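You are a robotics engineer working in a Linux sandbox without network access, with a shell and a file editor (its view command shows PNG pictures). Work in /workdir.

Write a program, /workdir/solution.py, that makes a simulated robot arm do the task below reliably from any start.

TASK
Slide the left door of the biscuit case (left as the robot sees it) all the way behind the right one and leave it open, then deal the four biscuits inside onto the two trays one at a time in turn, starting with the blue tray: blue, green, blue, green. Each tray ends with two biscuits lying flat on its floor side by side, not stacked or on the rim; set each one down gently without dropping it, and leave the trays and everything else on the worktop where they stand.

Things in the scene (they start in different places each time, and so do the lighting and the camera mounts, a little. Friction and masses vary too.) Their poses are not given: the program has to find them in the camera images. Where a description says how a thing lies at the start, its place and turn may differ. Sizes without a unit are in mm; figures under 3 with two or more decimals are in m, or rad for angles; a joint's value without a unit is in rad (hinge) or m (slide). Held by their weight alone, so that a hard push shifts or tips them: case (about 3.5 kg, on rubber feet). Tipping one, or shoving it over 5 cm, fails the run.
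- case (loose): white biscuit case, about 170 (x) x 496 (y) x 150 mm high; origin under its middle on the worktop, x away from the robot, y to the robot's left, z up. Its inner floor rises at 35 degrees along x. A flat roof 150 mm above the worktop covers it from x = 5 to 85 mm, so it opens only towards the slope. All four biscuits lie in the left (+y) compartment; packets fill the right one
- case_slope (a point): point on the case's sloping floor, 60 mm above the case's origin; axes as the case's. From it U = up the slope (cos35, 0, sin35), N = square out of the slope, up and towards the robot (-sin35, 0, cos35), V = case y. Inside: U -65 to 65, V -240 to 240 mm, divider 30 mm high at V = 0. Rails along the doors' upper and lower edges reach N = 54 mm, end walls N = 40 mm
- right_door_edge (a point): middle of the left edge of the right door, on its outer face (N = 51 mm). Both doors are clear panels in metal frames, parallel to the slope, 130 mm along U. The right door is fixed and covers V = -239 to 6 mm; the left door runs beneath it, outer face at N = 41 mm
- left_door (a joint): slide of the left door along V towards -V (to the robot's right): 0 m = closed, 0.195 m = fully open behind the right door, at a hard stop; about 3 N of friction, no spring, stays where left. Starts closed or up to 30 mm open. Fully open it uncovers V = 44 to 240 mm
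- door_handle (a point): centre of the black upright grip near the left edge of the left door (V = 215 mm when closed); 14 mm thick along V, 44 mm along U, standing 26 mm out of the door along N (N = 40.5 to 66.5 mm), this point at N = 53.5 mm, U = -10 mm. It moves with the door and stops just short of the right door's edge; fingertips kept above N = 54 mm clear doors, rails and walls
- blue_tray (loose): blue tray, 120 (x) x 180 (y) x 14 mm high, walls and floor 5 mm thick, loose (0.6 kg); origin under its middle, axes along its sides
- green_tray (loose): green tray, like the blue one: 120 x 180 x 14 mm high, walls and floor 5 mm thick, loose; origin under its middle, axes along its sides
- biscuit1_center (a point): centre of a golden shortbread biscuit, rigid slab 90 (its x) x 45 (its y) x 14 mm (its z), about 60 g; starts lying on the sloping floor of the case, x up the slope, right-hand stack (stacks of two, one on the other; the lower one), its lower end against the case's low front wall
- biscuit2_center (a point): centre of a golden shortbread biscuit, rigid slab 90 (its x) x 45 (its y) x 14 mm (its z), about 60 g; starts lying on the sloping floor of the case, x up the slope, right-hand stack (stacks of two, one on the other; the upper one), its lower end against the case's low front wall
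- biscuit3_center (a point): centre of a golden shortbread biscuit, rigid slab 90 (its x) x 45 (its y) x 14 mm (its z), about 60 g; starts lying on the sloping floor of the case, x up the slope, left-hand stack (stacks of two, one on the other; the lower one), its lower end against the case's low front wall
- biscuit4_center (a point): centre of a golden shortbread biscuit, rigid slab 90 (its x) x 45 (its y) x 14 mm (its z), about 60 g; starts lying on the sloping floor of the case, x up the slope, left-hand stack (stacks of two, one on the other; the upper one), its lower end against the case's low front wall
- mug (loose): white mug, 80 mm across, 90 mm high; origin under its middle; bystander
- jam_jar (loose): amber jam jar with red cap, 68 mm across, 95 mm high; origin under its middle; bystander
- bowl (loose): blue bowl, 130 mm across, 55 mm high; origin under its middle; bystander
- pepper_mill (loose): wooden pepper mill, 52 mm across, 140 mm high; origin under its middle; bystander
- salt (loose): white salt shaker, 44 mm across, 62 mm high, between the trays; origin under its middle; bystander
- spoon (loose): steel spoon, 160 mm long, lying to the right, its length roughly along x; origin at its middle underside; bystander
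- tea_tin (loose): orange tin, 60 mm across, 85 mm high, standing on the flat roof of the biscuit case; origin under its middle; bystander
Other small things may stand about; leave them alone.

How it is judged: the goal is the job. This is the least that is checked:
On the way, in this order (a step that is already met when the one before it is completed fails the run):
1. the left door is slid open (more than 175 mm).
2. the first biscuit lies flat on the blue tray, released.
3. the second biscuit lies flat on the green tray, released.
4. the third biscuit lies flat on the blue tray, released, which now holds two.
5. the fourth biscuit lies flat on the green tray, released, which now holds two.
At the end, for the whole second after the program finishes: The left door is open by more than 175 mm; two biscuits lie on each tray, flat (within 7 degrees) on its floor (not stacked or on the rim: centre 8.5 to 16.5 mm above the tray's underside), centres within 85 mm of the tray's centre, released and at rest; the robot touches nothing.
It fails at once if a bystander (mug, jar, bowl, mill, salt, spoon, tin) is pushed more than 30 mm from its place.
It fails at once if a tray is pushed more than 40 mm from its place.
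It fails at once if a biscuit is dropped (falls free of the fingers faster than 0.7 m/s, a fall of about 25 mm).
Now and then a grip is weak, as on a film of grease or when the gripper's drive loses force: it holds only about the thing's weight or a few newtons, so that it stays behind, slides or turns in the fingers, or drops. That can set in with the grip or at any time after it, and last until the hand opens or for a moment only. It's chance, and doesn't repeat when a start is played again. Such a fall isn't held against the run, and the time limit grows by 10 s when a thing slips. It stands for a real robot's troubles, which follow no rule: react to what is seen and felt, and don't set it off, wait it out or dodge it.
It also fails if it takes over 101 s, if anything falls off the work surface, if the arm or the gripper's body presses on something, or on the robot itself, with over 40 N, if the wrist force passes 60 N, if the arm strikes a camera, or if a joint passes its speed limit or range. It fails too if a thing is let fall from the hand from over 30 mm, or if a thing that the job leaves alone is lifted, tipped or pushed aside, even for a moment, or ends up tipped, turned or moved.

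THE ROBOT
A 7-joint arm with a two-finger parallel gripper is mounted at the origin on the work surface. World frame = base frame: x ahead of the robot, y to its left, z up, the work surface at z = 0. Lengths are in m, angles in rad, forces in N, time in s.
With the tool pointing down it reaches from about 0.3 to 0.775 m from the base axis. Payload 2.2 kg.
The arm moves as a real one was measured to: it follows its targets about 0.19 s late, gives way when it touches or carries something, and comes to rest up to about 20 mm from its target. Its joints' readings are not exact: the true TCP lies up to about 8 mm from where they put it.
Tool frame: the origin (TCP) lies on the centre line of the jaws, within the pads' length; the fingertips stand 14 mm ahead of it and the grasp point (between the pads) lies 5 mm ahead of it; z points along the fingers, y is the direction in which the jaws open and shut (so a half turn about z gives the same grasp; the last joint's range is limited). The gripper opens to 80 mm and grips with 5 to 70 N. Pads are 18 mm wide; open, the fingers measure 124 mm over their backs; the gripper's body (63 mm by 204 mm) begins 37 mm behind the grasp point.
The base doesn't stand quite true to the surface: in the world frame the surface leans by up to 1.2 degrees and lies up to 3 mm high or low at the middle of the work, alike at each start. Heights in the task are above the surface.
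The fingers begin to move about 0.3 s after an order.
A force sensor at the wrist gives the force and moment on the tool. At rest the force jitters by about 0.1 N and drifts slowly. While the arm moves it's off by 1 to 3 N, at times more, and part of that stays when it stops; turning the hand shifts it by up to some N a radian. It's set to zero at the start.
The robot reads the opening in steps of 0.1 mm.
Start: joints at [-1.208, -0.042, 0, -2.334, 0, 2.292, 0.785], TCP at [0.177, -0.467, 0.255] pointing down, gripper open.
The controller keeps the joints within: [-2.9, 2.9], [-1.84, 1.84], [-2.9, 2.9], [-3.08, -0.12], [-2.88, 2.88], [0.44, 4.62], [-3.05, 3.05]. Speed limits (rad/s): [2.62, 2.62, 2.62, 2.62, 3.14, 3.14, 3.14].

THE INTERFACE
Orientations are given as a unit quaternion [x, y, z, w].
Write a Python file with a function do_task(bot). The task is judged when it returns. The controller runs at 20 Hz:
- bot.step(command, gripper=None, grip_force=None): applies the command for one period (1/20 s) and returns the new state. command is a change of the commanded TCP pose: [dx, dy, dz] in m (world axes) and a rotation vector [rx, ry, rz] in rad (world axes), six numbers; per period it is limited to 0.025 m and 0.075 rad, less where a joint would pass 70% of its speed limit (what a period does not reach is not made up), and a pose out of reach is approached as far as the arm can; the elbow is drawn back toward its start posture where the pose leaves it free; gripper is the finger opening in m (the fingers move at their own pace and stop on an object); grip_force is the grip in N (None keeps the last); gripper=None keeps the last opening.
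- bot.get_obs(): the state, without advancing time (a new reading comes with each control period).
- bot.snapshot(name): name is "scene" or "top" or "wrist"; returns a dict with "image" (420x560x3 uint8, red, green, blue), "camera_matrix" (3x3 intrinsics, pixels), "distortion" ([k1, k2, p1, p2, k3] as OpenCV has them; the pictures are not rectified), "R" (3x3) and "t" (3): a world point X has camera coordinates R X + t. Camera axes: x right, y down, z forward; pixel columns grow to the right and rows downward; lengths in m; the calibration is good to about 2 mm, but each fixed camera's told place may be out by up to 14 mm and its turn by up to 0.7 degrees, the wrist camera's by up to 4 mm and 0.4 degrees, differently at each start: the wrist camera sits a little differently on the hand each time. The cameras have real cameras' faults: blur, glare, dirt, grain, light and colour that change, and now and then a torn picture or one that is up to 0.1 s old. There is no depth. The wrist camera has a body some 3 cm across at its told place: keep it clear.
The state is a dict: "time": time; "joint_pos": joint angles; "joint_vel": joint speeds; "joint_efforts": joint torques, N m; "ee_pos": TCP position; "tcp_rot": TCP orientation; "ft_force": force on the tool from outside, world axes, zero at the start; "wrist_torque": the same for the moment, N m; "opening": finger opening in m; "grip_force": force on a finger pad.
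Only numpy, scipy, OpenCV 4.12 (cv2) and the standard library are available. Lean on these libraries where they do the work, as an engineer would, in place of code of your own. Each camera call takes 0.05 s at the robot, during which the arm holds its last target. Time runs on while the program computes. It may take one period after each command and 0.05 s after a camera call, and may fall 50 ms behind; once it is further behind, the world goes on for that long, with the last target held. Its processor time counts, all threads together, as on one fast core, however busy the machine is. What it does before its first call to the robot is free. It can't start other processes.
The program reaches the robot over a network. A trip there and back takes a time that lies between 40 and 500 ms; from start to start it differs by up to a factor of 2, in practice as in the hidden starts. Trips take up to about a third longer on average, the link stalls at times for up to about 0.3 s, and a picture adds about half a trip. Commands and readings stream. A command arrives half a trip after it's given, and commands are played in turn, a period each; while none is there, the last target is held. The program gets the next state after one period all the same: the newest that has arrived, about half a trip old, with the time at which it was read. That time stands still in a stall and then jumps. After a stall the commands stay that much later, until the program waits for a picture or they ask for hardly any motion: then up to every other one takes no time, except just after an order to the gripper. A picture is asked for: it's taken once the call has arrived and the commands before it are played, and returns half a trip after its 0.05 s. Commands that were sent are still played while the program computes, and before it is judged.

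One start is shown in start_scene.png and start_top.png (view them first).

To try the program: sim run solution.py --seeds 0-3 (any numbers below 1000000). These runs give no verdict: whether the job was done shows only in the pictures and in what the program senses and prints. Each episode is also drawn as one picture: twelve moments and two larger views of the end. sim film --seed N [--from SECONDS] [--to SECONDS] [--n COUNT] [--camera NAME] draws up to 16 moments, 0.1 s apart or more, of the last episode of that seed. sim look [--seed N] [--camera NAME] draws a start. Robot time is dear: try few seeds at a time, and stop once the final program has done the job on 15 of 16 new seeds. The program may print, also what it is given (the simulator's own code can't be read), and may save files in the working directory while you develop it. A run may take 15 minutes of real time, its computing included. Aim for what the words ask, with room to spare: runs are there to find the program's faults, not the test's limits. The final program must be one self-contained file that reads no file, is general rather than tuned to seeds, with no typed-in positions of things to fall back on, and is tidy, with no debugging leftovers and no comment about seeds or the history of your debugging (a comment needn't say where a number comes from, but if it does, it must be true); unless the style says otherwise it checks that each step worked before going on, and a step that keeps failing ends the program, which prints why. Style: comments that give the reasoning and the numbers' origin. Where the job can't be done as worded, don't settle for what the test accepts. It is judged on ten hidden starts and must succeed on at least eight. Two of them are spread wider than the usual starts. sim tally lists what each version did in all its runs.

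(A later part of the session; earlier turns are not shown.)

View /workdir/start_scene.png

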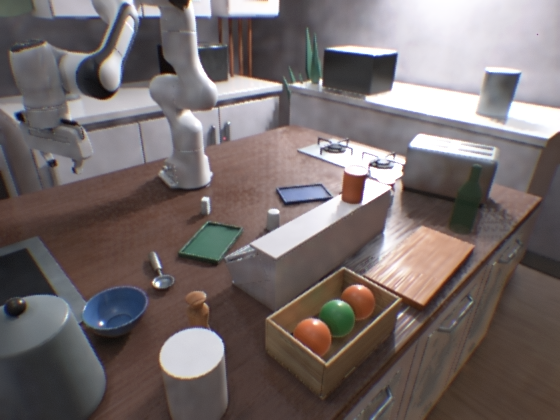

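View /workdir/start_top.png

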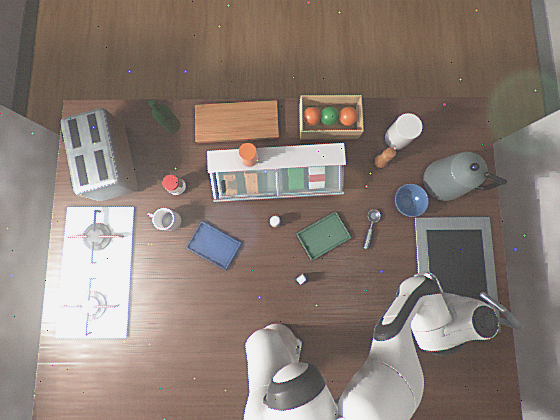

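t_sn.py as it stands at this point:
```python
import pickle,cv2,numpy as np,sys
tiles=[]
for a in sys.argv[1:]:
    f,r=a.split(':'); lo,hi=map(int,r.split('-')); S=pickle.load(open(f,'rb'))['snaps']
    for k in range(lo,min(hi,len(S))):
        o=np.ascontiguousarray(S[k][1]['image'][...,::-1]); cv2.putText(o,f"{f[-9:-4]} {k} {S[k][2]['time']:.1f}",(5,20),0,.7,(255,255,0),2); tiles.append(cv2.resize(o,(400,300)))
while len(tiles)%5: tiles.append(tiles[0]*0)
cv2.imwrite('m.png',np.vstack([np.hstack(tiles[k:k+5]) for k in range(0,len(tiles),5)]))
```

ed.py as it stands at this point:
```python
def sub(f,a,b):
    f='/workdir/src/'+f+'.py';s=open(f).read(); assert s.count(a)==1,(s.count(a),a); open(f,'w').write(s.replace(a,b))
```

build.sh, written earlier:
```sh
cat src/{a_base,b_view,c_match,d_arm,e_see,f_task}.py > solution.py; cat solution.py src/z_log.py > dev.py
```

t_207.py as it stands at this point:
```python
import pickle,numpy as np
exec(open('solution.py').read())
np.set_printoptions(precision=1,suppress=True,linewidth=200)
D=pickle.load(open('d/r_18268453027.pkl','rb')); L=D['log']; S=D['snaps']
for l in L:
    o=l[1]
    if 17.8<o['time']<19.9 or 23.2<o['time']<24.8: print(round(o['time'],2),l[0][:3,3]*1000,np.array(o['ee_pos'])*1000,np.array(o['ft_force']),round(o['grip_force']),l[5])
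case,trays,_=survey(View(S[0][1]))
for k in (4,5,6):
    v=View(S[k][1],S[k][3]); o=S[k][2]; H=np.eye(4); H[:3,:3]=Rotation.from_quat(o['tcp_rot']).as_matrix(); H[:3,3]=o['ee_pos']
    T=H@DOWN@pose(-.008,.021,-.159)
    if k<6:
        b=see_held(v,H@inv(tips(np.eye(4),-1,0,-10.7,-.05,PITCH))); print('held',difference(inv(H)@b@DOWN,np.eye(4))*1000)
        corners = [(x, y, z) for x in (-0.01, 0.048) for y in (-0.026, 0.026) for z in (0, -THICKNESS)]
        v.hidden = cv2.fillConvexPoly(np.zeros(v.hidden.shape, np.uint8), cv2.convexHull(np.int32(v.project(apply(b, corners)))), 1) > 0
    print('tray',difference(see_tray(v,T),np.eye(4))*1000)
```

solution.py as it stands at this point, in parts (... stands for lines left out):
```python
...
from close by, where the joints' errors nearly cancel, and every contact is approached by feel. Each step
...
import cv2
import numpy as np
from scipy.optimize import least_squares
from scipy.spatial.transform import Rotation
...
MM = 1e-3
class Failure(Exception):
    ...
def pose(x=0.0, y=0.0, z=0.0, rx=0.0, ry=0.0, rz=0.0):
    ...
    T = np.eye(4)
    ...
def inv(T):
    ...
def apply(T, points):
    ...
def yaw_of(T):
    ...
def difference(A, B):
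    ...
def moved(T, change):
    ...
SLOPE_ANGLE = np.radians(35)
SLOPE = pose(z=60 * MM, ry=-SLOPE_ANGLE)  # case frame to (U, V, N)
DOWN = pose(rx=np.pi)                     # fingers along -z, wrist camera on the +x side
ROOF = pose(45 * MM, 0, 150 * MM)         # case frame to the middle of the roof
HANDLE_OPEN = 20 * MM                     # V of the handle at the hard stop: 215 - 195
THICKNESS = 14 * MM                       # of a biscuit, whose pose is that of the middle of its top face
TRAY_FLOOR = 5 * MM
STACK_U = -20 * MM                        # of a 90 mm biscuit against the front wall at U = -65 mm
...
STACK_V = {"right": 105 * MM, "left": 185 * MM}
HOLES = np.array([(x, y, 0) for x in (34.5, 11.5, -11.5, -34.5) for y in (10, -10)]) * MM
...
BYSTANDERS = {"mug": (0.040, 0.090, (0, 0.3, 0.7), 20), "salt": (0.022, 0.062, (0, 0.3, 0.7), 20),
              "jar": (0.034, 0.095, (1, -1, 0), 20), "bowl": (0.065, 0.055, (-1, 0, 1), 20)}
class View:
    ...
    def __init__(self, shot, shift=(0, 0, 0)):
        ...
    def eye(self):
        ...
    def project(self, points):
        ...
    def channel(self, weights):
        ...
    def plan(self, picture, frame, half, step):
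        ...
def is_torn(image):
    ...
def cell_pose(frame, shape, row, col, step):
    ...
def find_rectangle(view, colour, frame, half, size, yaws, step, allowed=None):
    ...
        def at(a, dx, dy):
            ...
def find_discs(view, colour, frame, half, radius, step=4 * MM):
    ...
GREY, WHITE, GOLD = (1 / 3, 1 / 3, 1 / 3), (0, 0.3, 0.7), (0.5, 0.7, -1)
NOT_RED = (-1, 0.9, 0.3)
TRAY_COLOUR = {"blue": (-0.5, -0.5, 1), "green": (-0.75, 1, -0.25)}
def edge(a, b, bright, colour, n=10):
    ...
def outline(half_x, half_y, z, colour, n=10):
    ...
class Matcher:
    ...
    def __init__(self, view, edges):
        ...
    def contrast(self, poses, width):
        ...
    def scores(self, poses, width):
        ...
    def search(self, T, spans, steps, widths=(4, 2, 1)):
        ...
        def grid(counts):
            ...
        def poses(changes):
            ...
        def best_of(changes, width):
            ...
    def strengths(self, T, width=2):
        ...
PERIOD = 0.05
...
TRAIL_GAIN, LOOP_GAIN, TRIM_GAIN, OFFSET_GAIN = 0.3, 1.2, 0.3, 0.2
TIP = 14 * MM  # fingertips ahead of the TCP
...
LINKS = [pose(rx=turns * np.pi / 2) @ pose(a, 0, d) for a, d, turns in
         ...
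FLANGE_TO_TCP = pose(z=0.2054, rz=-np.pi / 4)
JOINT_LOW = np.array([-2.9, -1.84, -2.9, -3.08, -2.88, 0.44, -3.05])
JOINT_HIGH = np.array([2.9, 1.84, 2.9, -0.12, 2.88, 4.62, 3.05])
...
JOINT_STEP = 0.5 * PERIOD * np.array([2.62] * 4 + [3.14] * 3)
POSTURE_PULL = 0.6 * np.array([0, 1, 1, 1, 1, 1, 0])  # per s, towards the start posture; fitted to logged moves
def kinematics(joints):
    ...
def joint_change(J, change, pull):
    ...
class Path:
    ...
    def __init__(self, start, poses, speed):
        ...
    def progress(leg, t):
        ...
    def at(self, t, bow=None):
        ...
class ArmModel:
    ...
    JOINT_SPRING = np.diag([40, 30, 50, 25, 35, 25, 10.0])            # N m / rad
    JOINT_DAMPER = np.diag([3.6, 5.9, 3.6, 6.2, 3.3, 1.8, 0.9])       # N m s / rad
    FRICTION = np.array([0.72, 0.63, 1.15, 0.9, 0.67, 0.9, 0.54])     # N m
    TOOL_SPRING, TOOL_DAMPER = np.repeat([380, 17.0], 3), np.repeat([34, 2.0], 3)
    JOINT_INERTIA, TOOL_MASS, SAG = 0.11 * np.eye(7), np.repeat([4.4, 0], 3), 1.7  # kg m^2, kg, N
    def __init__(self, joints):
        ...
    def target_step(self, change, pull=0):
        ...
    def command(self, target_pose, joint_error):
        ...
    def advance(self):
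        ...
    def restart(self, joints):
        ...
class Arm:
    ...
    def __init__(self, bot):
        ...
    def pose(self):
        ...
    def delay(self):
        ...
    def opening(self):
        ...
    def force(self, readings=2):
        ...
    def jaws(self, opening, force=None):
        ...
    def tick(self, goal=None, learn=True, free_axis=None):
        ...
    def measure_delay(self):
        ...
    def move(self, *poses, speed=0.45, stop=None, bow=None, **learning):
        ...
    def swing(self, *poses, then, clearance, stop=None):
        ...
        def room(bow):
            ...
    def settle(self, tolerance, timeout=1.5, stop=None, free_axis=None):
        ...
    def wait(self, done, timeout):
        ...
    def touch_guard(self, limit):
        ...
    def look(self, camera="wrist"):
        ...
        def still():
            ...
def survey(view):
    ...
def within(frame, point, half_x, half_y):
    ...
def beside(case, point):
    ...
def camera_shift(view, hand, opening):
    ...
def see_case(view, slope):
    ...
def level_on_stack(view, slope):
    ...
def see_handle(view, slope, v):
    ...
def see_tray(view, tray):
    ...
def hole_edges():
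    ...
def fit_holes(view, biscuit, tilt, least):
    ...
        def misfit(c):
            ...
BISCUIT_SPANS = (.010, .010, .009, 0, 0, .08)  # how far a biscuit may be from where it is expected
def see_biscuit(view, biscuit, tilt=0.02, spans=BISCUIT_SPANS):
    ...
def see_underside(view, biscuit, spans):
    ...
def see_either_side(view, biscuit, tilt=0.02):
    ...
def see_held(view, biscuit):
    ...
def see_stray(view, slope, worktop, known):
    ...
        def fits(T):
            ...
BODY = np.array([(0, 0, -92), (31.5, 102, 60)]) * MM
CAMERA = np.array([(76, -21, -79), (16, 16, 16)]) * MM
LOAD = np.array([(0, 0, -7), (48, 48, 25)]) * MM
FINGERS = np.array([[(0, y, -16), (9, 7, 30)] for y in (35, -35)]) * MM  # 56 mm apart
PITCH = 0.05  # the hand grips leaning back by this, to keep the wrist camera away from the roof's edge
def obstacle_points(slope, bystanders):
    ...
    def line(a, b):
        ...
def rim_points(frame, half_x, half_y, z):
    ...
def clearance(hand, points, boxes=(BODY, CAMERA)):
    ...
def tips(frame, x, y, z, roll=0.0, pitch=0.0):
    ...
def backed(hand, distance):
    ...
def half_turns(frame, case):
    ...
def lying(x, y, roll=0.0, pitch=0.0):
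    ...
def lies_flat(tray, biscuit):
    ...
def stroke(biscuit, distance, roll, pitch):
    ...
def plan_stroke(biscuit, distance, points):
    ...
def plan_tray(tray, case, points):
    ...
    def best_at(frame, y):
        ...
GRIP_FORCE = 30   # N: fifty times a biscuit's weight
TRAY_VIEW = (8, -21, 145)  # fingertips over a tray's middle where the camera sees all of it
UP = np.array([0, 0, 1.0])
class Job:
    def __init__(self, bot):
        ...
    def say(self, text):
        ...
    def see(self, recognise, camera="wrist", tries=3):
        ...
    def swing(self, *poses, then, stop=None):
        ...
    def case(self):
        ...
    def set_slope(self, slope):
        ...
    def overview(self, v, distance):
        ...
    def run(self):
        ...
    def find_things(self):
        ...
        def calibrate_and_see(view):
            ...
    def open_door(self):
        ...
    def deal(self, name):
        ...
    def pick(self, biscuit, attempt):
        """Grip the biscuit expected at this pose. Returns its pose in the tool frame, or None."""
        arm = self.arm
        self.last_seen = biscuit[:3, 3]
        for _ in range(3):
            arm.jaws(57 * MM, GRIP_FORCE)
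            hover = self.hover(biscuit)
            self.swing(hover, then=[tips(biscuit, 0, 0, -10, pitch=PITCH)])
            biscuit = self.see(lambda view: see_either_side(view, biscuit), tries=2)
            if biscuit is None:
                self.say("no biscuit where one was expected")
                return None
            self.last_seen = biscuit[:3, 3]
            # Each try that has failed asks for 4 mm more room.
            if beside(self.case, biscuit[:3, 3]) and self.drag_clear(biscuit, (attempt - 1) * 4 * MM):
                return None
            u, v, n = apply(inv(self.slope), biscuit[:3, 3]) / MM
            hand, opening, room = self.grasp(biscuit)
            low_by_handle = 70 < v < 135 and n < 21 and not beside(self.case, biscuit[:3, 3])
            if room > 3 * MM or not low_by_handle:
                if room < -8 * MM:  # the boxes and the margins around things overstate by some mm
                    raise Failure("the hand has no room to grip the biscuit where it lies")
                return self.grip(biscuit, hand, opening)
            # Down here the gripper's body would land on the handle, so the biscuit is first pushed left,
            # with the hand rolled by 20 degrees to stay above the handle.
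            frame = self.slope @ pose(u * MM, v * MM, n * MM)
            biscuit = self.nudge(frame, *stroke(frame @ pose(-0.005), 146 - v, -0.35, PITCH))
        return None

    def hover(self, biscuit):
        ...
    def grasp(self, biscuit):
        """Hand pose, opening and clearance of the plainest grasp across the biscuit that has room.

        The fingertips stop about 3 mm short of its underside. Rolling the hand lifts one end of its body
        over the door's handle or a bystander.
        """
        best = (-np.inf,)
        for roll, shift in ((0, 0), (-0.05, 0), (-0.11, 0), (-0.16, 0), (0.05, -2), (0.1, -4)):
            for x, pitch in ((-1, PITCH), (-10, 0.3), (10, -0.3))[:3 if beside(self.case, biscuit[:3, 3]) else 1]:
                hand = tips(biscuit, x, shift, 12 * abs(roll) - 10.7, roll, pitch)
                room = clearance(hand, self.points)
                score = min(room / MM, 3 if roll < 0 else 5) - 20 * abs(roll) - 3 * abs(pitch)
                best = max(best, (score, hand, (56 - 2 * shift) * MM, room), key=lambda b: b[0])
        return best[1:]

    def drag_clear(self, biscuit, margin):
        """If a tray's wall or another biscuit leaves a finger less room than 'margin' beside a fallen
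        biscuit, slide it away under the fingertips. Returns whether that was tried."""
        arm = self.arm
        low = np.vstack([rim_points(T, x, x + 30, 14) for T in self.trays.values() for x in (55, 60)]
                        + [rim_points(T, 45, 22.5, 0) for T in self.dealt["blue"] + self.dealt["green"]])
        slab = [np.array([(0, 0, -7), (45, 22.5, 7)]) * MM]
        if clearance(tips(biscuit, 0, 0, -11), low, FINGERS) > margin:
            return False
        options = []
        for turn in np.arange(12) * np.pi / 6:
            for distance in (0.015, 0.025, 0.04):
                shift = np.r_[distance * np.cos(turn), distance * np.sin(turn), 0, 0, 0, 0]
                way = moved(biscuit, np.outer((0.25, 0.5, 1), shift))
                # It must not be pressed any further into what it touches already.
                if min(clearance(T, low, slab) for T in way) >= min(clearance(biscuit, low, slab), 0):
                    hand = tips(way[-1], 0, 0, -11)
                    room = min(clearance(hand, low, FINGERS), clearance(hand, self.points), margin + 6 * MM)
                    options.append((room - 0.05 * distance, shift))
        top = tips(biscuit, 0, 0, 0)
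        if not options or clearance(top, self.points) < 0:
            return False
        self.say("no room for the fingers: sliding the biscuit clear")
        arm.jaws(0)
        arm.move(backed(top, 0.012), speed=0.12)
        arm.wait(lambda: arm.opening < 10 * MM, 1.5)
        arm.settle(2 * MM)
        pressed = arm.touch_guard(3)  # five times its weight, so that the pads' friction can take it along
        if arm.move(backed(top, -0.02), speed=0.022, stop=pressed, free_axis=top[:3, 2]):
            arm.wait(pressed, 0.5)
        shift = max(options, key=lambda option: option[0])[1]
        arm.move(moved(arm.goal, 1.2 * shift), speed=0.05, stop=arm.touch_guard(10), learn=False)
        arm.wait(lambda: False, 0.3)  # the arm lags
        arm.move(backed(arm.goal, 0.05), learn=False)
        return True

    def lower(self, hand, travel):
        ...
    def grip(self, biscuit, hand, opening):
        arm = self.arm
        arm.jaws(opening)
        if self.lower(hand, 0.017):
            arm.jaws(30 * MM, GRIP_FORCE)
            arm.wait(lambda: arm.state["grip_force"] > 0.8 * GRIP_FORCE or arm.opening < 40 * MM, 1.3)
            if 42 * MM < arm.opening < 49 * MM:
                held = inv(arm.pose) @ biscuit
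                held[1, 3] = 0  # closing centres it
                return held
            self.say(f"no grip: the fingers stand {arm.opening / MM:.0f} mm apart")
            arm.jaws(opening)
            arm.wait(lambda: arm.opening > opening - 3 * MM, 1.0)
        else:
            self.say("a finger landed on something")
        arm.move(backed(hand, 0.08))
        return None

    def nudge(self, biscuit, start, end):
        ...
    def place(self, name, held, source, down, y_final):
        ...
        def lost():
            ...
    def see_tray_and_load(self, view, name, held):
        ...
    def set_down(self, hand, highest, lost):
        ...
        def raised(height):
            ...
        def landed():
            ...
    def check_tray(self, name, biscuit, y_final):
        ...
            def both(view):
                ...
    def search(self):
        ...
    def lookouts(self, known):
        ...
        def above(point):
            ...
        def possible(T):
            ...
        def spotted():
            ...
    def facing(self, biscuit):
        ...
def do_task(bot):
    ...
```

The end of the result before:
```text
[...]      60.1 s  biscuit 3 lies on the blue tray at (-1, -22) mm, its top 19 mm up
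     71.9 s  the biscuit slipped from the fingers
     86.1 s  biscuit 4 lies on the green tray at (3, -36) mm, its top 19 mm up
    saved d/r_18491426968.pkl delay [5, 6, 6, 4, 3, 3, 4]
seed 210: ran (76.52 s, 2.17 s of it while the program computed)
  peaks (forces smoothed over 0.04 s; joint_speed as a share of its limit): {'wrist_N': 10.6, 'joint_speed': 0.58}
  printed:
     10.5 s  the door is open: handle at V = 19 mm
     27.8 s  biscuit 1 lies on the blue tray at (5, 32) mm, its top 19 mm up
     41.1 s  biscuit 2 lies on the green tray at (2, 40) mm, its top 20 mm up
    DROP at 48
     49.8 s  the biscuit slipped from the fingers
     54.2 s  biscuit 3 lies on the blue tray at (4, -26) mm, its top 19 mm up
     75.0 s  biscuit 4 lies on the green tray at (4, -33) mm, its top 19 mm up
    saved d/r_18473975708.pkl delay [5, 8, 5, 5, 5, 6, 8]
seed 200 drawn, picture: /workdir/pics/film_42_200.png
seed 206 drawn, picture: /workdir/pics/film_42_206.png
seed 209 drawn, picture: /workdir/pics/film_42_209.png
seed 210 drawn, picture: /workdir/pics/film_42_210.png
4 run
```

```bash
cd /workdir && python3 t_sn.py d/r_18497216338.pkl:9-24 d/r_18491426968.pkl:3-8; sed -i 's/r_18268453027/r_18491426968/; s/17.8<o\[.time.\]<19.9 or 23.2<o\[.time.\]<24.8/19.3<o["time"]<20.9 or 24.5<o["time"]<26/' t_207.py; python3 t_207.py
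```

View /workdir/m.png

```text
19.36 [ 454.4 -301.3   43.5] [ 451.5 -300.2   93.3] [ 1.6  1.2 -1.7] 30 None
19.41 [ 454.4 -301.3   41.6] [ 453.3 -300.3   84.3] [ 2.   2.2 -0.8] 30 None
19.46 [ 454.4 -301.3   41.6] [ 453.4 -300.9   75.3] [ 0.7  1.2 -1. ] 30 None
19.5 [ 454.4 -301.3   41.6] [ 452.5 -301.7   68. ] [ 0.1  1.4 -0.3] 30 None
19.55 [ 454.4 -301.3   41.5] [ 451.  -302.7   60.1] [-0.5  0.5 -1.8] 30 None
19.61 [ 454.4 -301.3   41.2] [ 449.4 -303.6   52.5] [-1.  -0.2 -2. ] 30 None
19.66 [ 454.4 -301.3   40.9] [ 448.8 -304.    48.1] [-0.7 -0.8 -1.8] 30 None
19.71 [ 454.4 -301.3   40.6] [ 449.2 -304.    45.7] [-0.3 -0.4 -1.8] 30 None
19.76 [ 454.4 -301.3   40.1] [ 450.5 -303.6   44.8] [-0.3 -0.3 -1.3] 30 None
19.79 [ 454.4 -301.3   39.6] [ 451.6 -303.2   44.8] [ 0.1 -0.  -0.9] 30 None
19.84 [ 454.4 -301.3   39. ] [ 453.4 -302.7   45. ] [0.1 0.4 0.4] 30 None
19.9 [ 454.4 -301.3   38.4] [ 454.9 -302.2   44.9] [ 0.6  0.2 -0.5] 30 None
19.96 [ 454.4 -301.3   37.7] [ 455.4 -301.8   44.3] [ 0.5  0.4 -0.5] 30 None
20.0 [ 454.4 -301.3   36.9] [ 455.3 -301.8   43.7] [ 0.2  0.3 -0.6] 30 None
20.06 [ 454.4 -301.3   36.1] [ 454.8 -302.1   43. ] [ 0.3 -0.1 -0.5] 30 None
20.11 [ 454.4 -301.3   35.3] [ 454.2 -302.5   42.4] [ 0.2 -0.4 -0.7] 30 None
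20.16 [ 454.4 -301.3   34.4] [ 453.7 -303.    41.8] [ 0.1 -0.3 -0.7] 30 None
20.2 [ 454.4 -301.3   33.4] [ 453.4 -303.2   41.3] [ 0.3 -0.4 -0.6] 30 None
20.26 [ 454.4 -301.3   32.5] [ 453.5 -303.2   40.7] [ 0.2 -0.5 -0.1] 30 None
20.31 [ 454.4 -301.3   31.5] [ 453.9 -302.8   40. ] [ 0.2 -0.2 -0.4] 30 None
20.35 [ 454.4 -301.3   30.5] [ 454.4 -302.3   39.4] [-0.  -0.1 -0.4] 30 None
20.41 [ 454.4 -301.3   29.4] [ 455.1 -301.4   38.4] [ 0.2 -0.1 -0.9] 30 None
20.46 [ 454.4 -301.3   28.4] [ 455.4 -300.7   37.5] [ 0.4  0.  -1.2] 30 None
20.51 [ 454.4 -301.3   27.3] [ 455.4 -300.2   36.4] [ 0.5 -0.  -1.1] 30 None
20.56 [ 454.4 -301.3   26.2] [ 455.  -300.1   35.3] [ 0.2  0.6 -0.5] 30 None
20.61 [ 454.4 -301.3   25.1] [ 454.9 -300.6   34.9] [-0.2  1.   4. ] 30 None
20.65 [ 454.4 -301.3   26.8] [ 454.9 -301.2   34.9] [0.4 0.6 2.8] 30 None
20.71 [ 454.4 -301.3   31.3] [ 454.9 -301.9   34.9] [-0.2  1.2  4.6] 30 None
20.76 [ 454.4 -301.3   37.7] [ 455.  -302.3   34.8] [-0.7  1.3  6. ] 30 None
20.81 [ 454.4 -301.3   45.1] [ 455.3 -302.6   34.8] [-1.1  1.4  6.8] 30 None
20.84 [ 454.4 -301.3   52.4] [ 455.5 -302.8   34.8] [-1.2  1.1  6.3] 30 None
24.54 [ 453.5 -301.6   47. ] [ 454.1 -301.6   47.3] [ 0.2 -0.1 -0.4] 30 None
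24.59 [ 453.5 -301.6   46.7] [ 453.5 -301.3   46.8] [ 0.1  0.  -0.6] 30 None
24.64 [ 453.5 -301.6   46.4] [ 453.  -301.2   46.5] [ 0.4 -0.3 -0.9] 30 None
24.69 [ 453.5 -301.6   45.9] [ 452.8 -301.2   46.4] [ 0.   0.1 -1. ] 30 None
24.73 [ 453.5 -301.6   45.4] [ 452.7 -301.3   46.4] [ 0.4 -0.1 -0.9] 30 None
24.79 [ 453.5 -301.6   44.8] [ 452.6 -301.4   46.4] [ 0.2 -0.1 -0.5] 30 None
24.84 [ 453.5 -301.6   44.2] [ 452.7 -301.5   46.4] [ 0.3 -0.  -0.7] 30 None
24.89 [ 453.5 -301.6   43.5] [ 452.9 -301.5   46.5] [ 0.1 -0.2 -0.6] 30 None
24.93 [ 453.5 -301.6   42.7] [ 453.1 -301.4   46.5] [ 0.2  0.1 -0.4] 30 None
24.98 [ 453.5 -301.6   41.9] [ 453.3 -301.3   46.5] [ 0.5 -0.1 -0.4] 30 None
25.04 [ 453.5 -301.6   41.1] [ 453.4 -301.1   46.5] [ 0.1  0.  -0.7] 30 None
25.09 [ 453.5 -301.6   40.2] [ 453.4 -301.    46.4] [ 0.3  0.1 -0.6] 30 None
25.13 [ 453.5 -301.6   39.2] [ 453.3 -300.9   46.2] [ 0.3  0.1 -0.5] 30 None
25.19 [ 453.5 -301.6   38.3] [ 453.  -300.9   45.6] [ 0.4 -0.  -0.3] 30 None
25.24 [ 453.5 -301.6   37.3] [ 452.7 -300.9   44.8] [-0.1  0.  -0.4] 30 None
25.28 [ 453.5 -301.6   36.2] [ 452.5 -300.9   44.1] [ 0.6  0.2 -0.3] 30 None
25.34 [ 453.5 -301.6   35.2] [ 452.2 -301.    42.9] [ 0.2  0.  -0.4] 30 None
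25.39 [ 453.5 -301.6   34.1] [ 452.  -301.    41.9] [ 0.5  0.3 -0.7] 30 None
25.43 [ 453.5 -301.6   33.1] [ 451.9 -300.9   41.1] [ 0.1 -0.2 -0.6] 30 None
25.48 [ 453.5 -301.6   32. ] [ 451.8 -300.8   40.1] [ 0.3 -0.4 -0.8] 30 None
25.54 [ 453.5 -301.6   30.9] [ 451.9 -300.5   38.9] [ 0.2 -0.5 -0.3] 30 None
25.59 [ 453.5 -301.6   29.8] [ 452.  -300.4   38. ] [ 0.4 -0.2 -0.5] 30 None
25.64 [ 453.5 -301.6   28.7] [ 452.3 -300.4   37. ] [ 0.5 -0.3 -0.5] 30 None
25.69 [ 453.5 -301.6   27.6] [ 452.6 -300.5   35.9] [ 0.5 -0.1 -0.3] 30 None
25.74 [ 453.5 -301.6   26.5] [ 452.8 -300.6   34.8] [ 0.6 -0.1 -0.4] 30 None
25.79 [ 453.5 -301.6   25.4] [ 452.9 -300.9   33.6] [ 0.3 -0.2 -0.5] 30 None
25.83 [ 453.5 -301.6   24.4] [ 453.  -301.1   32.7] [-3.1  2.3 10.1] 30 None
25.89 [ 453.5 -301.6   25.8] [ 453.6 -301.7   32.7] [-0.3  0.5  2.3] 30 0.055
25.94 [ 453.5 -301.6   28.7] [ 453.9 -302.    32.7] [-0.3  0.6  3. ] 30 None
25.99 [ 453.5 -301.6   30.6] [ 454.  -302.2   32.6] [-0.4  0.7  3.6] 30 None
held [  0.3   0.7   5.2 117.5 -45.7   2.8]
tray [  419.2  -313.6     2.2     1.8   -11.2 -1253.7]
held [  0.5   0.3  10.6  -3.6 -40.4   0.5]
tray [  419.6  -313.9     2.7    -1.9    -6.  -1253.5]
tray [  419.   -313.9     2.4     9.    -28.7 -1255.4]
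```

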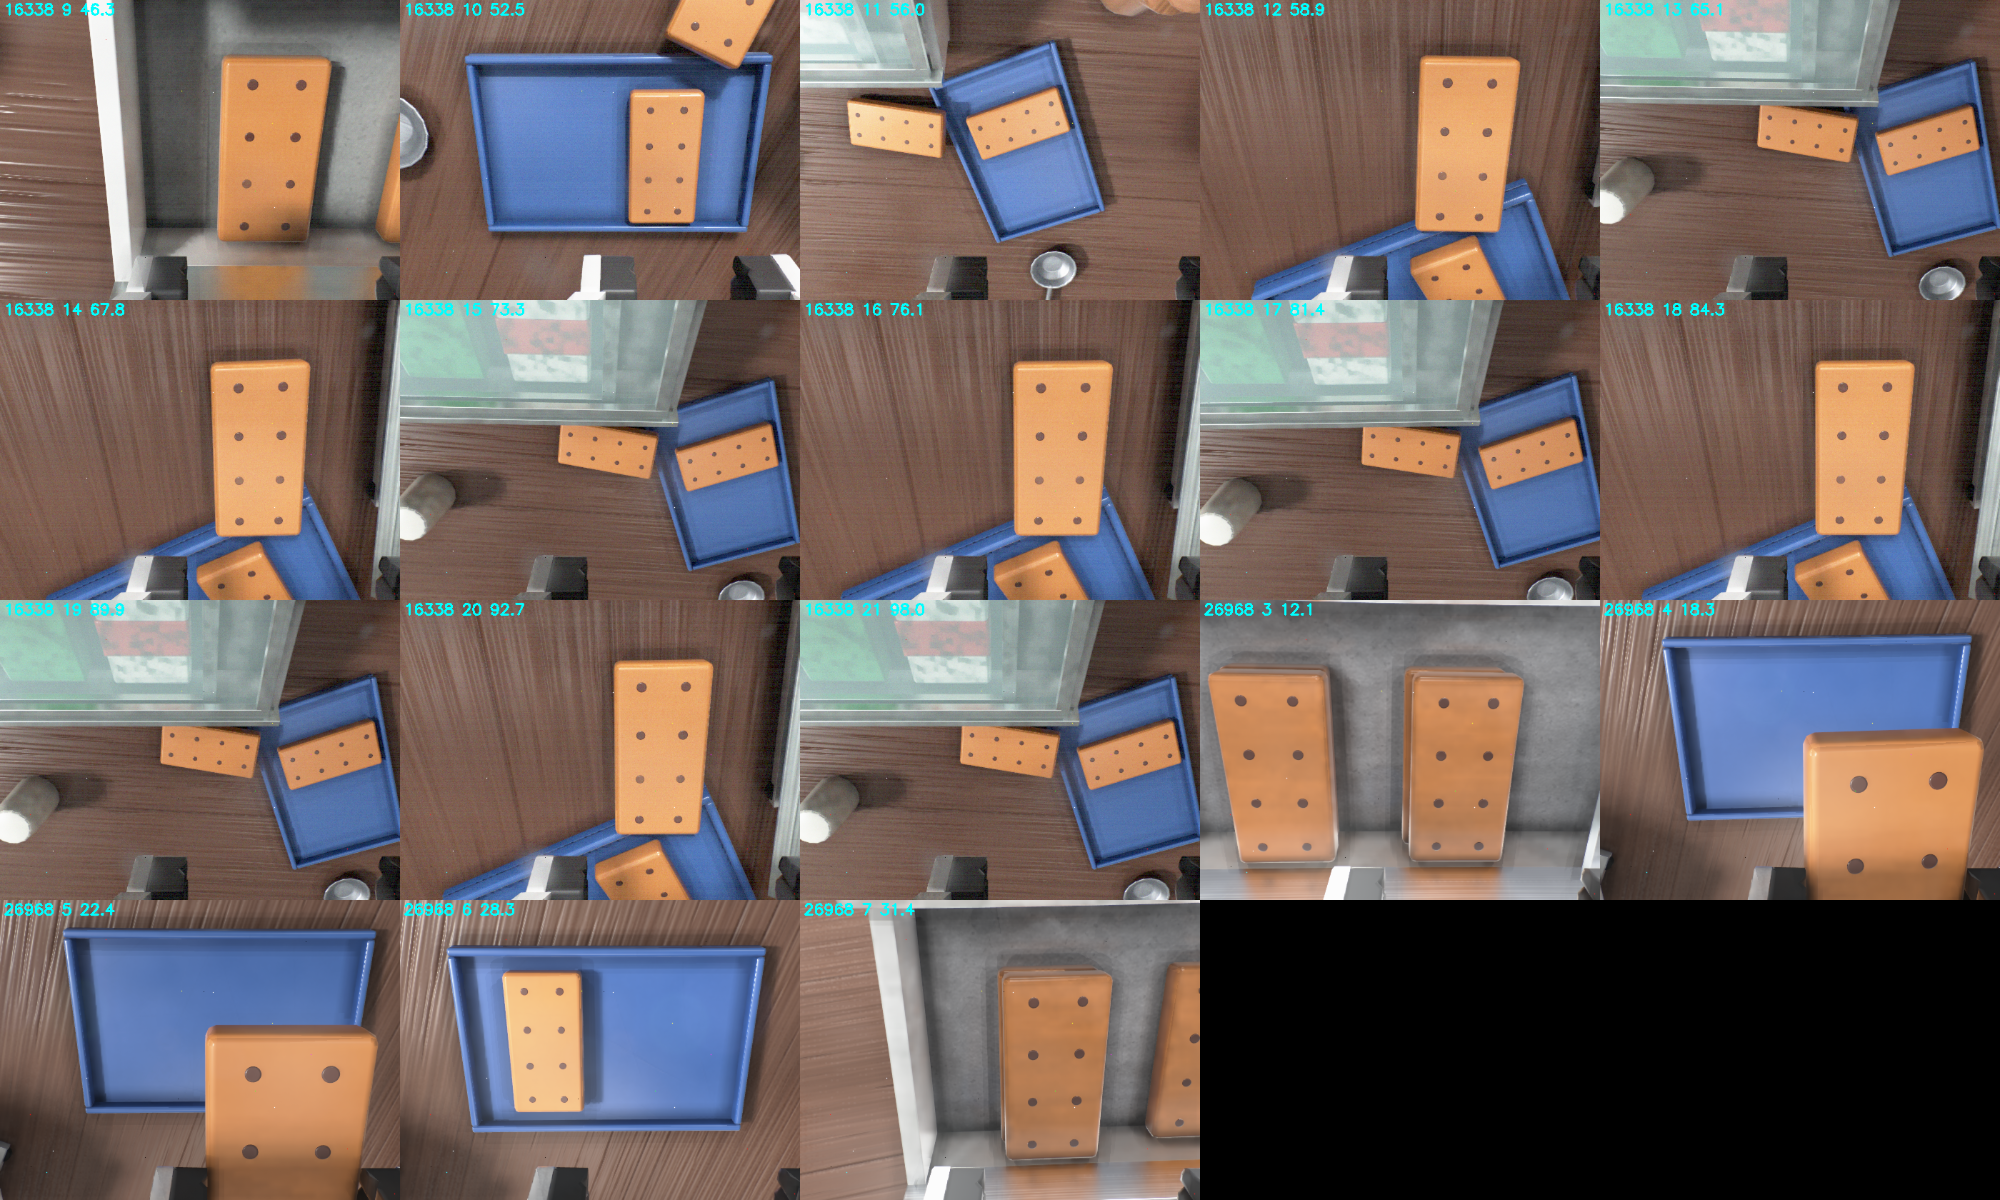

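```bash
cd /workdir && cat > e14.py <<'E'
from ed import sub
sub('f_task','''        over the door's handle or a bystander.
        """
        best = (-np.inf,)
        for roll, shift in ((0, 0), (-0.05, 0), (-0.11, 0), (-0.16, 0), (0.05, -2), (0.1, -4)):''','''        over the door's handle or a bystander. It rolls no more than it must, because a biscuit gripped
        askew later snaps square to the pads and slides outwards (by 5 mm after a roll of 0.11).
        """
        best = (-np.inf,)
        for roll, shift in ((0, 0), (-0.03, 0), (-0.05, 0), (-0.07, 0), (-0.09, 0), (-0.12, 0), (0.05, -2), (0.1, -4)):''')
sub('f_task','min(room / MM, 3 if roll < 0 else 5) - 20 * abs(roll)','min(room / MM, 1 if roll < 0 else 3) - 40 * abs(roll)')
sub('f_task','''        """If a tray's wall or another biscuit leaves a finger less room than 'margin' beside a fallen
        biscuit, slide it away under the fingertips. Returns whether that was tried."""''','''        """If the things around a fallen biscuit leave the fingers or the hand less room than 'margin',
        slide it away under the fingertips. Returns whether that was tried."""''')
sub('f_task','''        if clearance(tips(biscuit, 0, 0, -11), low, FINGERS) > margin:
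            return False
''','''
        def room(T):
            hand = tips(T, 0, 0, -11)
            return min(clearance(hand, low, FINGERS), clearance(hand, self.points))

        if room(biscuit) > margin:
            return False
''')
sub('f_task','for distance in (0.015, 0.025, 0.04):','for distance in (0.015, 0.025, 0.04, 0.06):')
sub('f_task','''                    hand = tips(way[-1], 0, 0, -11)
                    room = min(clearance(hand, low, FINGERS), clearance(hand, self.points), margin + 6 * MM)
                    options.append((room - 0.05 * distance, shift))
        top = tips(biscuit, 0, 0, 0)
        if not options or clearance(top, self.points) < 0:
            return False
        self.say("no room for the fingers: sliding the biscuit clear")
''','''                    options.append((min(room(way[-1]), margin + 6 * MM) - 0.05 * distance, shift))
        if not options:
            return False
        shift = 1.2 * max(options, key=lambda option: option[0])[1]  # the arm yields to the friction

        def room_to_drag(hand):
            return min(clearance(hand, self.points), clearance(moved(hand, shift), self.points), 5 * MM)

        top = max((tips(pose(*biscuit[:3, 3], rz=yaw_of(T)), 0, 0, 0) for T in (biscuit, self.case)), key=room_to_drag)
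        if room_to_drag(top) < 0:
            return False
        self.say("no room to grip the biscuit: sliding it clear")
''')
sub('f_task','''        arm.move(backed(top, 0.012), speed=0.12)
''','''        arm.move(backed(top, 0.07))
        arm.move(backed(top, 0.012), speed=0.12)
''')
sub('f_task','''        shift = max(options, key=lambda option: option[0])[1]
        arm.move(moved(arm.goal, 1.2 * shift),''','''        arm.move(moved(arm.goal, shift),''')
sub('f_task','''            self.say("a finger landed on something")''','''            self.say("the hand landed on something")''')
E
python3 e14.py; cat >> src/z_log.py <<'E'
_stl=Job.see_tray_and_load; _lo=Job.lower; _gr=Job.grip
def _a(self,view,name,held):
    r=_stl(self,view,name,held)
    if r: self.say(f"   held {difference(r[1]@DOWN,np.eye(4))*1000}")
    return r
def _g(self,b,hand,o):
    f0=self.arm.force(3); self.say(f"   grip roll {difference(inv(b)@hand@DOWN,np.eye(4))[3]:.2f} room {clearance(hand,self.points)*1000:.1f}")
    return _gr(self,b,hand,o)
def _l(self,hand,t):
    r=_lo(self,hand,t); F=np.array(self.arm.forces[-25:]); self.say(f"   lowered {apply(inv(hand),self.arm.pose[:3,3])*1000} dF {np.ptp(F@hand[:3,2]):.1f}"); return r
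Job.see_tray_and_load=_a; Job.grip=_g; Job.lower=_l
E
bash build.sh; cat dev.py src/z_drop.py > drop.py; sim run dev.py --seeds 209,34,207 & sleep 2; sim run drop.py --seeds 206; wait
```

```text
seed 209: ran (75.51 s, 1.94 s of it while the program computed)
  peaks (forces smoothed over 0.04 s; joint_speed as a share of its limit): {'wrist_N': 12.24, 'joint_speed': 0.52}
  printed:
     10.7 s  the door is open: handle at V = 21 mm
     11.8 s     grip roll -0.09 room 1.7
     14.1 s     lowered [ 0.5  0.  -1. ] dF 0.8
     17.8 s     held [  0.3   0.5   4.9  89.7 -47.    1.4]
     22.8 s  biscuit 1 lies on the blue tray at (4, 36) mm, its top 19 mm up
     25.9 s     grip roll -0.00 room 10.3
     28.1 s     lowered [ 0.8 -0.3 -0.9] dF 1.5
     31.3 s     held [  1.    0.2   3.1   1.3 -47.1  -3. ]
     37.6 s     lowered [-0.1  0.6 -1. ] dF 0.9
     40.8 s  biscuit 2 lies on the green tray at (2, 33) mm, its top 19 mm up
     43.0 s     grip roll -0.00 room 8.1
     45.8 s     lowered [ 0.5  1.  -0. ] dF 1.6
     50.0 s     held [ -0.    0.4   0.9   0.1 -42.3  -3.5]
     55.0 s  biscuit 3 lies on the blue tray at (4, -35) mm, its top 19 mm up
     61.0 s     lowered [ 0.1 -0.5 -1.1] dF 1.1
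     64.2 s     grip roll -0.00 room 7.7
     66.1 s     lowered [ 0.4 -0.1 -0.9] dF 1.6
     68.9 s     held [  1.1   0.2   3.7   3.2 -55.4  -0.3]
     73.9 s  biscuit 4 lies on the green tray at (3, -37) mm, its top 19 mm up
    saved d/r_18659196543.pkl delay [5, 5, 6, 4, 6, 4]
seed 34: ran (80.33 s, 2.29 s of it while the program computed)
  peaks (forces smoothed over 0.04 s; joint_speed as a share of its limit): {'wrist_N': 13.0, 'joint_speed': 0.58}
  printed:
     10.9 s  the door is open: handle at V = 20 mm
     12.1 s     grip roll -0.07 room 1.2
     14.4 s     lowered [-0.6 -0.3 -0.9] dF 1.2
     17.9 s     held [  0.4   0.3   6.4 -12.4 -43.9   0.6]
     23.2 s  biscuit 1 lies on the blue tray at (0, -30) mm, its top 18 mm up
     25.8 s     grip roll -0.00 room 11.1
     27.6 s     lowered [ 0.9 -0.1 -0.9] dF 1.9
     31.3 s     held [  1.    0.3   3.6  -3.8 -32.8  -1.1]
     36.3 s  biscuit 2 lies on the green tray at (-0, 32) mm, its top 19 mm up
     39.5 s     grip roll -0.00 room 8.3
     41.4 s     lowered [-0.3 -0.9 -0.8] dF 1.2
     42.7 s  the biscuit slipped from the fingers
     47.5 s     grip roll -0.00 room 9.2
     49.9 s     lowered [ 0.1  0.1 -0.5] dF 1.1
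     53.2 s     held [  1.4   0.6   3.5  -4.8 -42.5   0.2]
     59.0 s  biscuit 3 lies on the blue tray at (-1, 39) mm, its top 19 mm up
     64.6 s     lowered [-1.1 -0.6 -0.5] dF 0.8
     68.1 s     grip roll -0.00 room 6.1
     70.0 s     lowered [ 0.2 -0.8 -0.9] dF 2.0
     73.6 s     held [  0.7  -0.3   3.9  -3.4 -37.8  -2.7]
     78.7 s  biscuit 4 lies on the green tray at (1, -37) mm, its top 19 mm up
    saved d/r_18667930779.pkl delay [5, 5, 8, 4, 7, 5, 5]
seed 207: ran (70.88 s, 2.13 s of it while the program computed)
  peaks (forces smoothed over 0.04 s; joint_speed as a share of its limit): {'wrist_N': 14.39, 'joint_speed': 0.53}
  printed:
     10.0 s  the door is open: handle at V = 20 mm
     11.4 s     grip roll -0.05 room 0.5
     13.2 s     lowered [ 0.1  0.5 -1.1] dF 1.4
     16.6 s     held [  1.    1.    4.3  46.9 -40.7   6. ]
     22.0 s  biscuit 1 lies on the blue tray at (3, 32) mm, its top 19 mm up
     24.5 s     grip roll -0.00 room 12.0
     26.4 s     lowered [-0.3 -0.  -1.1] dF 1.1
     30.1 s     held [  0.8   0.2   4.3  -4.4 -38.1  -2. ]
     35.9 s  biscuit 2 lies on the green tray at (3, 36) mm, its top 19 mm up
     38.7 s     grip roll -0.00 room 7.8
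     40.5 s     lowered [-0.2  0.5 -1.1] dF 2.1
     44.0 s     held [  1.    0.1   3.8  -4.5 -34.3   1.2]
     49.2 s  biscuit 3 lies on the blue tray at (2, -36) mm, its top 20 mm up
     54.6 s     lowered [ 0.3  0.8 -0.6] dF 1.6
     58.3 s     grip roll -0.00 room 6.3
     60.4 s     lowered [-0.6 -0.4 -1. ] dF 2.3
     64.0 s     held [  0.6  -0.1   4.5 -10.4 -40.3  -3.9]
     69.3 s  biscuit 4 lies on the green tray at (4, -37) mm, its top 19 mm up
    saved d/r_18654912901.pkl delay [5, 4, 5, 5, 6, 7, 5, 5, 5]
seed 34 drawn, picture: /workdir/pics/film_45_34.png
seed 207 drawn, picture: /workdir/pics/film_45_207.png
seed 209 drawn, picture: /workdir/pics/film_45_209.png
3 run
seed 206: stopped at 101.01 s: out of time (101.01 s, 3.02 s of it while the program computed)
  peaks (forces smoothed over 0.04 s; joint_speed as a share of its limit): {'wrist_N': 10.79, 'joint_speed': 0.54}
  printed:
     10.6 s  the door is open: handle at V = 20 mm
     12.2 s     grip roll -0.07 room 1.6
     14.1 s     lowered [ 0.6  0.7 -0.4] dF 1.5
     18.4 s     held [ -0.1   0.1   4.4  73.9 -57.3   5.1]
     23.4 s  biscuit 1 lies on the blue tray at (-6, -29) mm, its top 18 mm up
     27.2 s     grip roll -0.00 room 12.4
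     29.6 s     lowered [ 0.1 -0.7 -1.1] dF 1.0
     33.4 s     held [ -0.7  -0.1   3.8   3.1 -54.9   4.1]
     39.3 s     lowered [-0.1 -0.4 -0.8] dF 2.0
     42.7 s  biscuit 2 lies on the green tray at (-2, -37) mm, its top 19 mm up
     45.5 s     grip roll -0.00 room 8.0
     47.3 s     lowered [ 0.5 -0.4 -0.7] dF 2.1
    DROP at 50
     51.8 s     held [  1.6   0.    3.5  -1.2 -50.2  -0.9]
     51.8 s  the biscuit slipped from the fingers
     57.5 s     grip roll -0.00 room 33.0
     59.5 s     lowered [ 0.8  0.9 -9.5] dF 17.5
     59.5 s  the hand landed on something
     64.1 s  no room to grip the biscuit: sliding it clear
     72.2 s  no room to grip the biscuit: sliding it clear
     80.3 s     grip roll -0.00 room 17.7
     81.9 s     lowered [-0.2 -0.3 -0.6] dF 1.9
     85.7 s     held [  1.4   0.1   3.4  -0.2 -47.8  -5.7]
     91.2 s  biscuit 3 lies on the blue tray at (-4, 40) mm, its top 19 mm up
     98.2 s     lowered [-0.9  0.  -0.5] dF 0.8
seed 206 drawn, picture: /workdir/pics/film_46_206.png
1 run
```

```bash
cd /workdir && cat > e15.py <<'E'
from ed import sub
sub('f_task','''            # Each try that has failed asks for 4 mm more room.''','''            # Each try that has failed asks for 3 mm more room.''')
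sub('f_task','(attempt - 1) * 4 * MM','attempt * 3 * MM')
sub('f_task','''        for roll, shift in ((0, 0), (-0.03, 0), (-0.05, 0), (-0.07, 0), (-0.09, 0), (-0.12, 0), (0.05, -2), (0.1, -4)):
''','''        for roll in (0, -0.03, -0.05, -0.07, -0.09, -0.12, 0.05, 0.1):
            shift = -40 * max(roll, 0)  # rolled off the case's end wall, the fingers also move away from it
''')
sub('f_task','''        top = max((tips(pose(*biscuit[:3, 3], rz=yaw_of(T)), 0, 0, 0) for T in (biscuit, self.case)), key=room_to_drag)
''','''        upright = [pose(*biscuit[:3, 3], rz=yaw_of(T)) for T in (biscuit, self.case)]
        top = max((tips(T, 0, 0, 0) for T in upright), key=room_to_drag)
''')
E
python3 e15.py; bash build.sh; awk 'length>120{print FILENAME": "FNR}' solution.py; python3 - <<'E'
import ast,re
s=open('/workdir/solution.py').read(); t=ast.parse(s)
names=[n.name for n in ast.walk(t) if isinstance(n,(ast.FunctionDef,ast.ClassDef))]+[x.id for n in ast.walk(t) if isinstance(n,ast.Assign) for g in n.targets for x in ast.walk(g) if isinstance(x,ast.Name)]
print([n for n in set(names) if len(re.findall(r'\b'+n+r'\b',s))<2]); print(re.findall(r'.*(?:seed|debug|TODO|open\().*',s,re.I))
E
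md5sum solution.py; sim run solution.py --seeds 1001-1004
```

```text
['do_task']
[]
cd64a6d367f576ea4f0ac7de222e3f02  solution.py
seed 1001: ran (76.58 s, 1.68 s of it while the program computed)
  peaks (forces smoothed over 0.04 s; joint_speed as a share of its limit): {'wrist_N': 10.95, 'joint_speed': 0.53}
  printed:
     10.5 s  the door is open: handle at V = 20 mm
     22.4 s  biscuit 1 lies on the blue tray at (-1, 40) mm, its top 19 mm up
     41.8 s  biscuit 2 lies on the green tray at (5, 33) mm, its top 19 mm up
     55.0 s  biscuit 3 lies on the blue tray at (1, -37) mm, its top 19 mm up
     75.1 s  biscuit 4 lies on the green tray at (3, -38) mm, its top 19 mm up
seed 1002: ran (70.58 s, 2.0 s of it while the program computed)
  peaks (forces smoothed over 0.04 s; joint_speed as a share of its limit): {'wrist_N': 11.95, 'joint_speed': 0.52}
  printed:
     10.6 s  the door is open: handle at V = 21 mm
     23.4 s  biscuit 1 lies on the blue tray at (5, 33) mm, its top 19 mm up
     36.0 s  biscuit 2 lies on the green tray at (1, 40) mm, its top 19 mm up
     50.1 s  biscuit 3 lies on the blue tray at (6, -37) mm, its top 19 mm up
     69.1 s  biscuit 4 lies on the green tray at (1, -36) mm, its top 19 mm up
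seed 1003: ran (75.94 s, 1.82 s of it while the program computed)
  peaks (forces smoothed over 0.04 s; joint_speed as a share of its limit): {'wrist_N': 11.63, 'joint_speed': 0.58}
  printed:
     10.6 s  the door is open: handle at V = 19 mm
     28.3 s  biscuit 1 lies on the blue tray at (2, 32) mm, its top 19 mm up
     42.2 s  biscuit 2 lies on the green tray at (2, 37) mm, its top 19 mm up
     55.6 s  biscuit 3 lies on the blue tray at (2, -37) mm, its top 19 mm up
     74.5 s  biscuit 4 lies on the green tray at (4, -33) mm, its top 20 mm up
seed 1004: ran (71.53 s, 1.82 s of it while the program computed)
  peaks (forces smoothed over 0.04 s; joint_speed as a share of its limit): {'wrist_N': 11.34, 'joint_speed': 0.53}
  printed:
      9.3 s  the door is open: handle at V = 21 mm
     25.0 s  biscuit 1 lies on the blue tray at (-2, -37) mm, its top 19 mm up
     37.6 s  biscuit 2 lies on the green tray at (-1, 31) mm, its top 19 mm up
     50.8 s  biscuit 3 lies on the blue tray at (1, 34) mm, its top 18 mm up
     70.1 s  biscuit 4 lies on the green tray at (-1, -37) mm, its top 18 mm up
seed 1001 drawn, picture: /workdir/pics/film_50_1001.png
seed 1002 drawn, picture: /workdir/pics/film_50_1002.png
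seed 1003 drawn, picture: /workdir/pics/film_50_1003.png
seed 1004 drawn, picture: /workdir/pics/film_50_1004.png
4 run
```

View /workdir/pics/film_50_1003.png

```bash
cd /workdir && sim run solution.py --seeds 1005-1008; sim tally | tail -8
```

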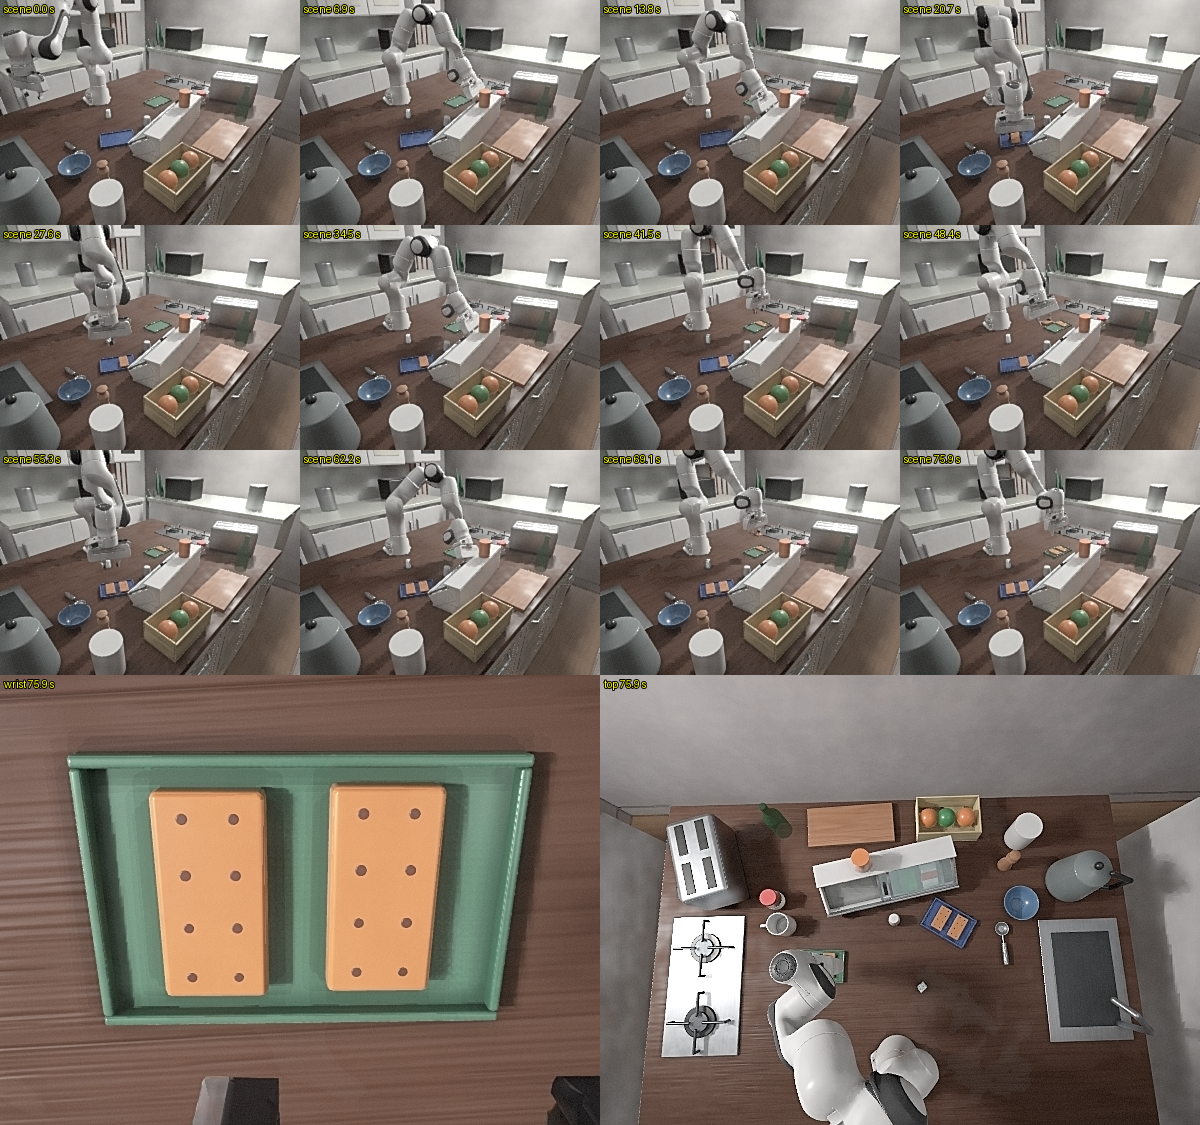

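```text
seed 1005: ran (74.93 s, 2.0 s of it while the program computed)
  peaks (forces smoothed over 0.04 s; joint_speed as a share of its limit): {'wrist_N': 10.99, 'joint_speed': 0.57}
  printed:
     10.4 s  the door is open: handle at V = 20 mm
     26.7 s  biscuit 1 lies on the blue tray at (1, -35) mm, its top 19 mm up
     39.6 s  biscuit 2 lies on the green tray at (0, -29) mm, its top 19 mm up
     53.3 s  biscuit 3 lies on the blue tray at (2, 36) mm, its top 19 mm up
     73.4 s  biscuit 4 lies on the green tray at (-0, 38) mm, its top 19 mm up
seed 1006: ran (71.18 s, 2.05 s of it while the program computed)
  peaks (forces smoothed over 0.04 s; joint_speed as a share of its limit): {'wrist_N': 10.68, 'joint_speed': 0.58}
  printed:
     10.2 s  the door is open: handle at V = 22 mm
     22.5 s  biscuit 1 lies on the blue tray at (3, 32) mm, its top 19 mm up
     36.5 s  biscuit 2 lies on the green tray at (4, 28) mm, its top 19 mm up
     49.9 s  biscuit 3 lies on the blue tray at (2, -36) mm, its top 19 mm up
     69.7 s  biscuit 4 lies on the green tray at (4, -41) mm, its top 19 mm up
seed 1007: ran (80.11 s, 1.86 s of it while the program computed)
  peaks (forces smoothed over 0.04 s; joint_speed as a share of its limit): {'wrist_N': 13.16, 'joint_speed': 0.58}
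  printed:
     10.9 s  the door is open: handle at V = 20 mm
     23.4 s  biscuit 1 lies on the blue tray at (-1, 34) mm, its top 19 mm up
     42.2 s  biscuit 2 lies on the green tray at (3, -34) mm, its top 19 mm up
     56.6 s  biscuit 3 lies on the blue tray at (1, -37) mm, its top 19 mm up
     78.6 s  biscuit 4 lies on the green tray at (2, 35) mm, its top 19 mm up
seed 1008: ran (19.21 s, 0.92 s of it while the program computed)
  peaks (forces smoothed over 0.04 s; joint_speed as a share of its limit): {'wrist_N': 10.62, 'joint_speed': 0.6}
  printed:
     10.2 s  the door is open: handle at V = 20 mm
     17.7 s  stopped: the wrist camera does not show the blue tray
seed 1005 drawn, picture: /workdir/pics/film_54_1005.png
seed 1006 drawn, picture: /workdir/pics/film_54_1006.png
seed 1007 drawn, picture: /workdir/pics/film_54_1007.png
seed 1008 drawn, picture: /workdir/pics/film_54_1008.png
4 run
version 9, dev.py: 4 runs, on seeds 34,39,44,100; peak wrist force 13 N, highest fall 0 mm, largest shift of a thing to be left alone 3 mm
version 10, drop.py: 4 runs, on seeds 200-203; peak wrist force 16 N, highest fall 112 mm, largest shift of a thing to be left alone 246 mm
version 11, drop.py: 4 runs, on seeds 200,203-205; peak wrist force 15 N, highest fall 102 mm, largest shift of a thing to be left alone 3 mm
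version 12, drop.py: 4 runs, on seeds 200,206-208; peak wrist force 14 N, highest fall 99 mm, largest shift of a thing to be left alone 7 mm
version 13, drop.py: 4 runs, on seeds 200,206,209-210; peak wrist force 18 N, highest fall 109 mm, largest shift of a thing to be left alone 0 mm
version 14, dev.py: 3 runs, on seeds 34,207,209; peak wrist force 14 N, highest fall 0 mm, largest shift of a thing to be left alone 0 mm
version 15, drop.py: 1 runs, on seeds 206; peak wrist force 11 N, highest fall 87 mm, largest shift of a thing to be left alone 1 mm
version 16, solution.py as it stands: 8 runs, on seeds 1001-1008; peak wrist force 13 N, highest fall 0 mm, largest shift of a thing to be left alone 5 mm
```

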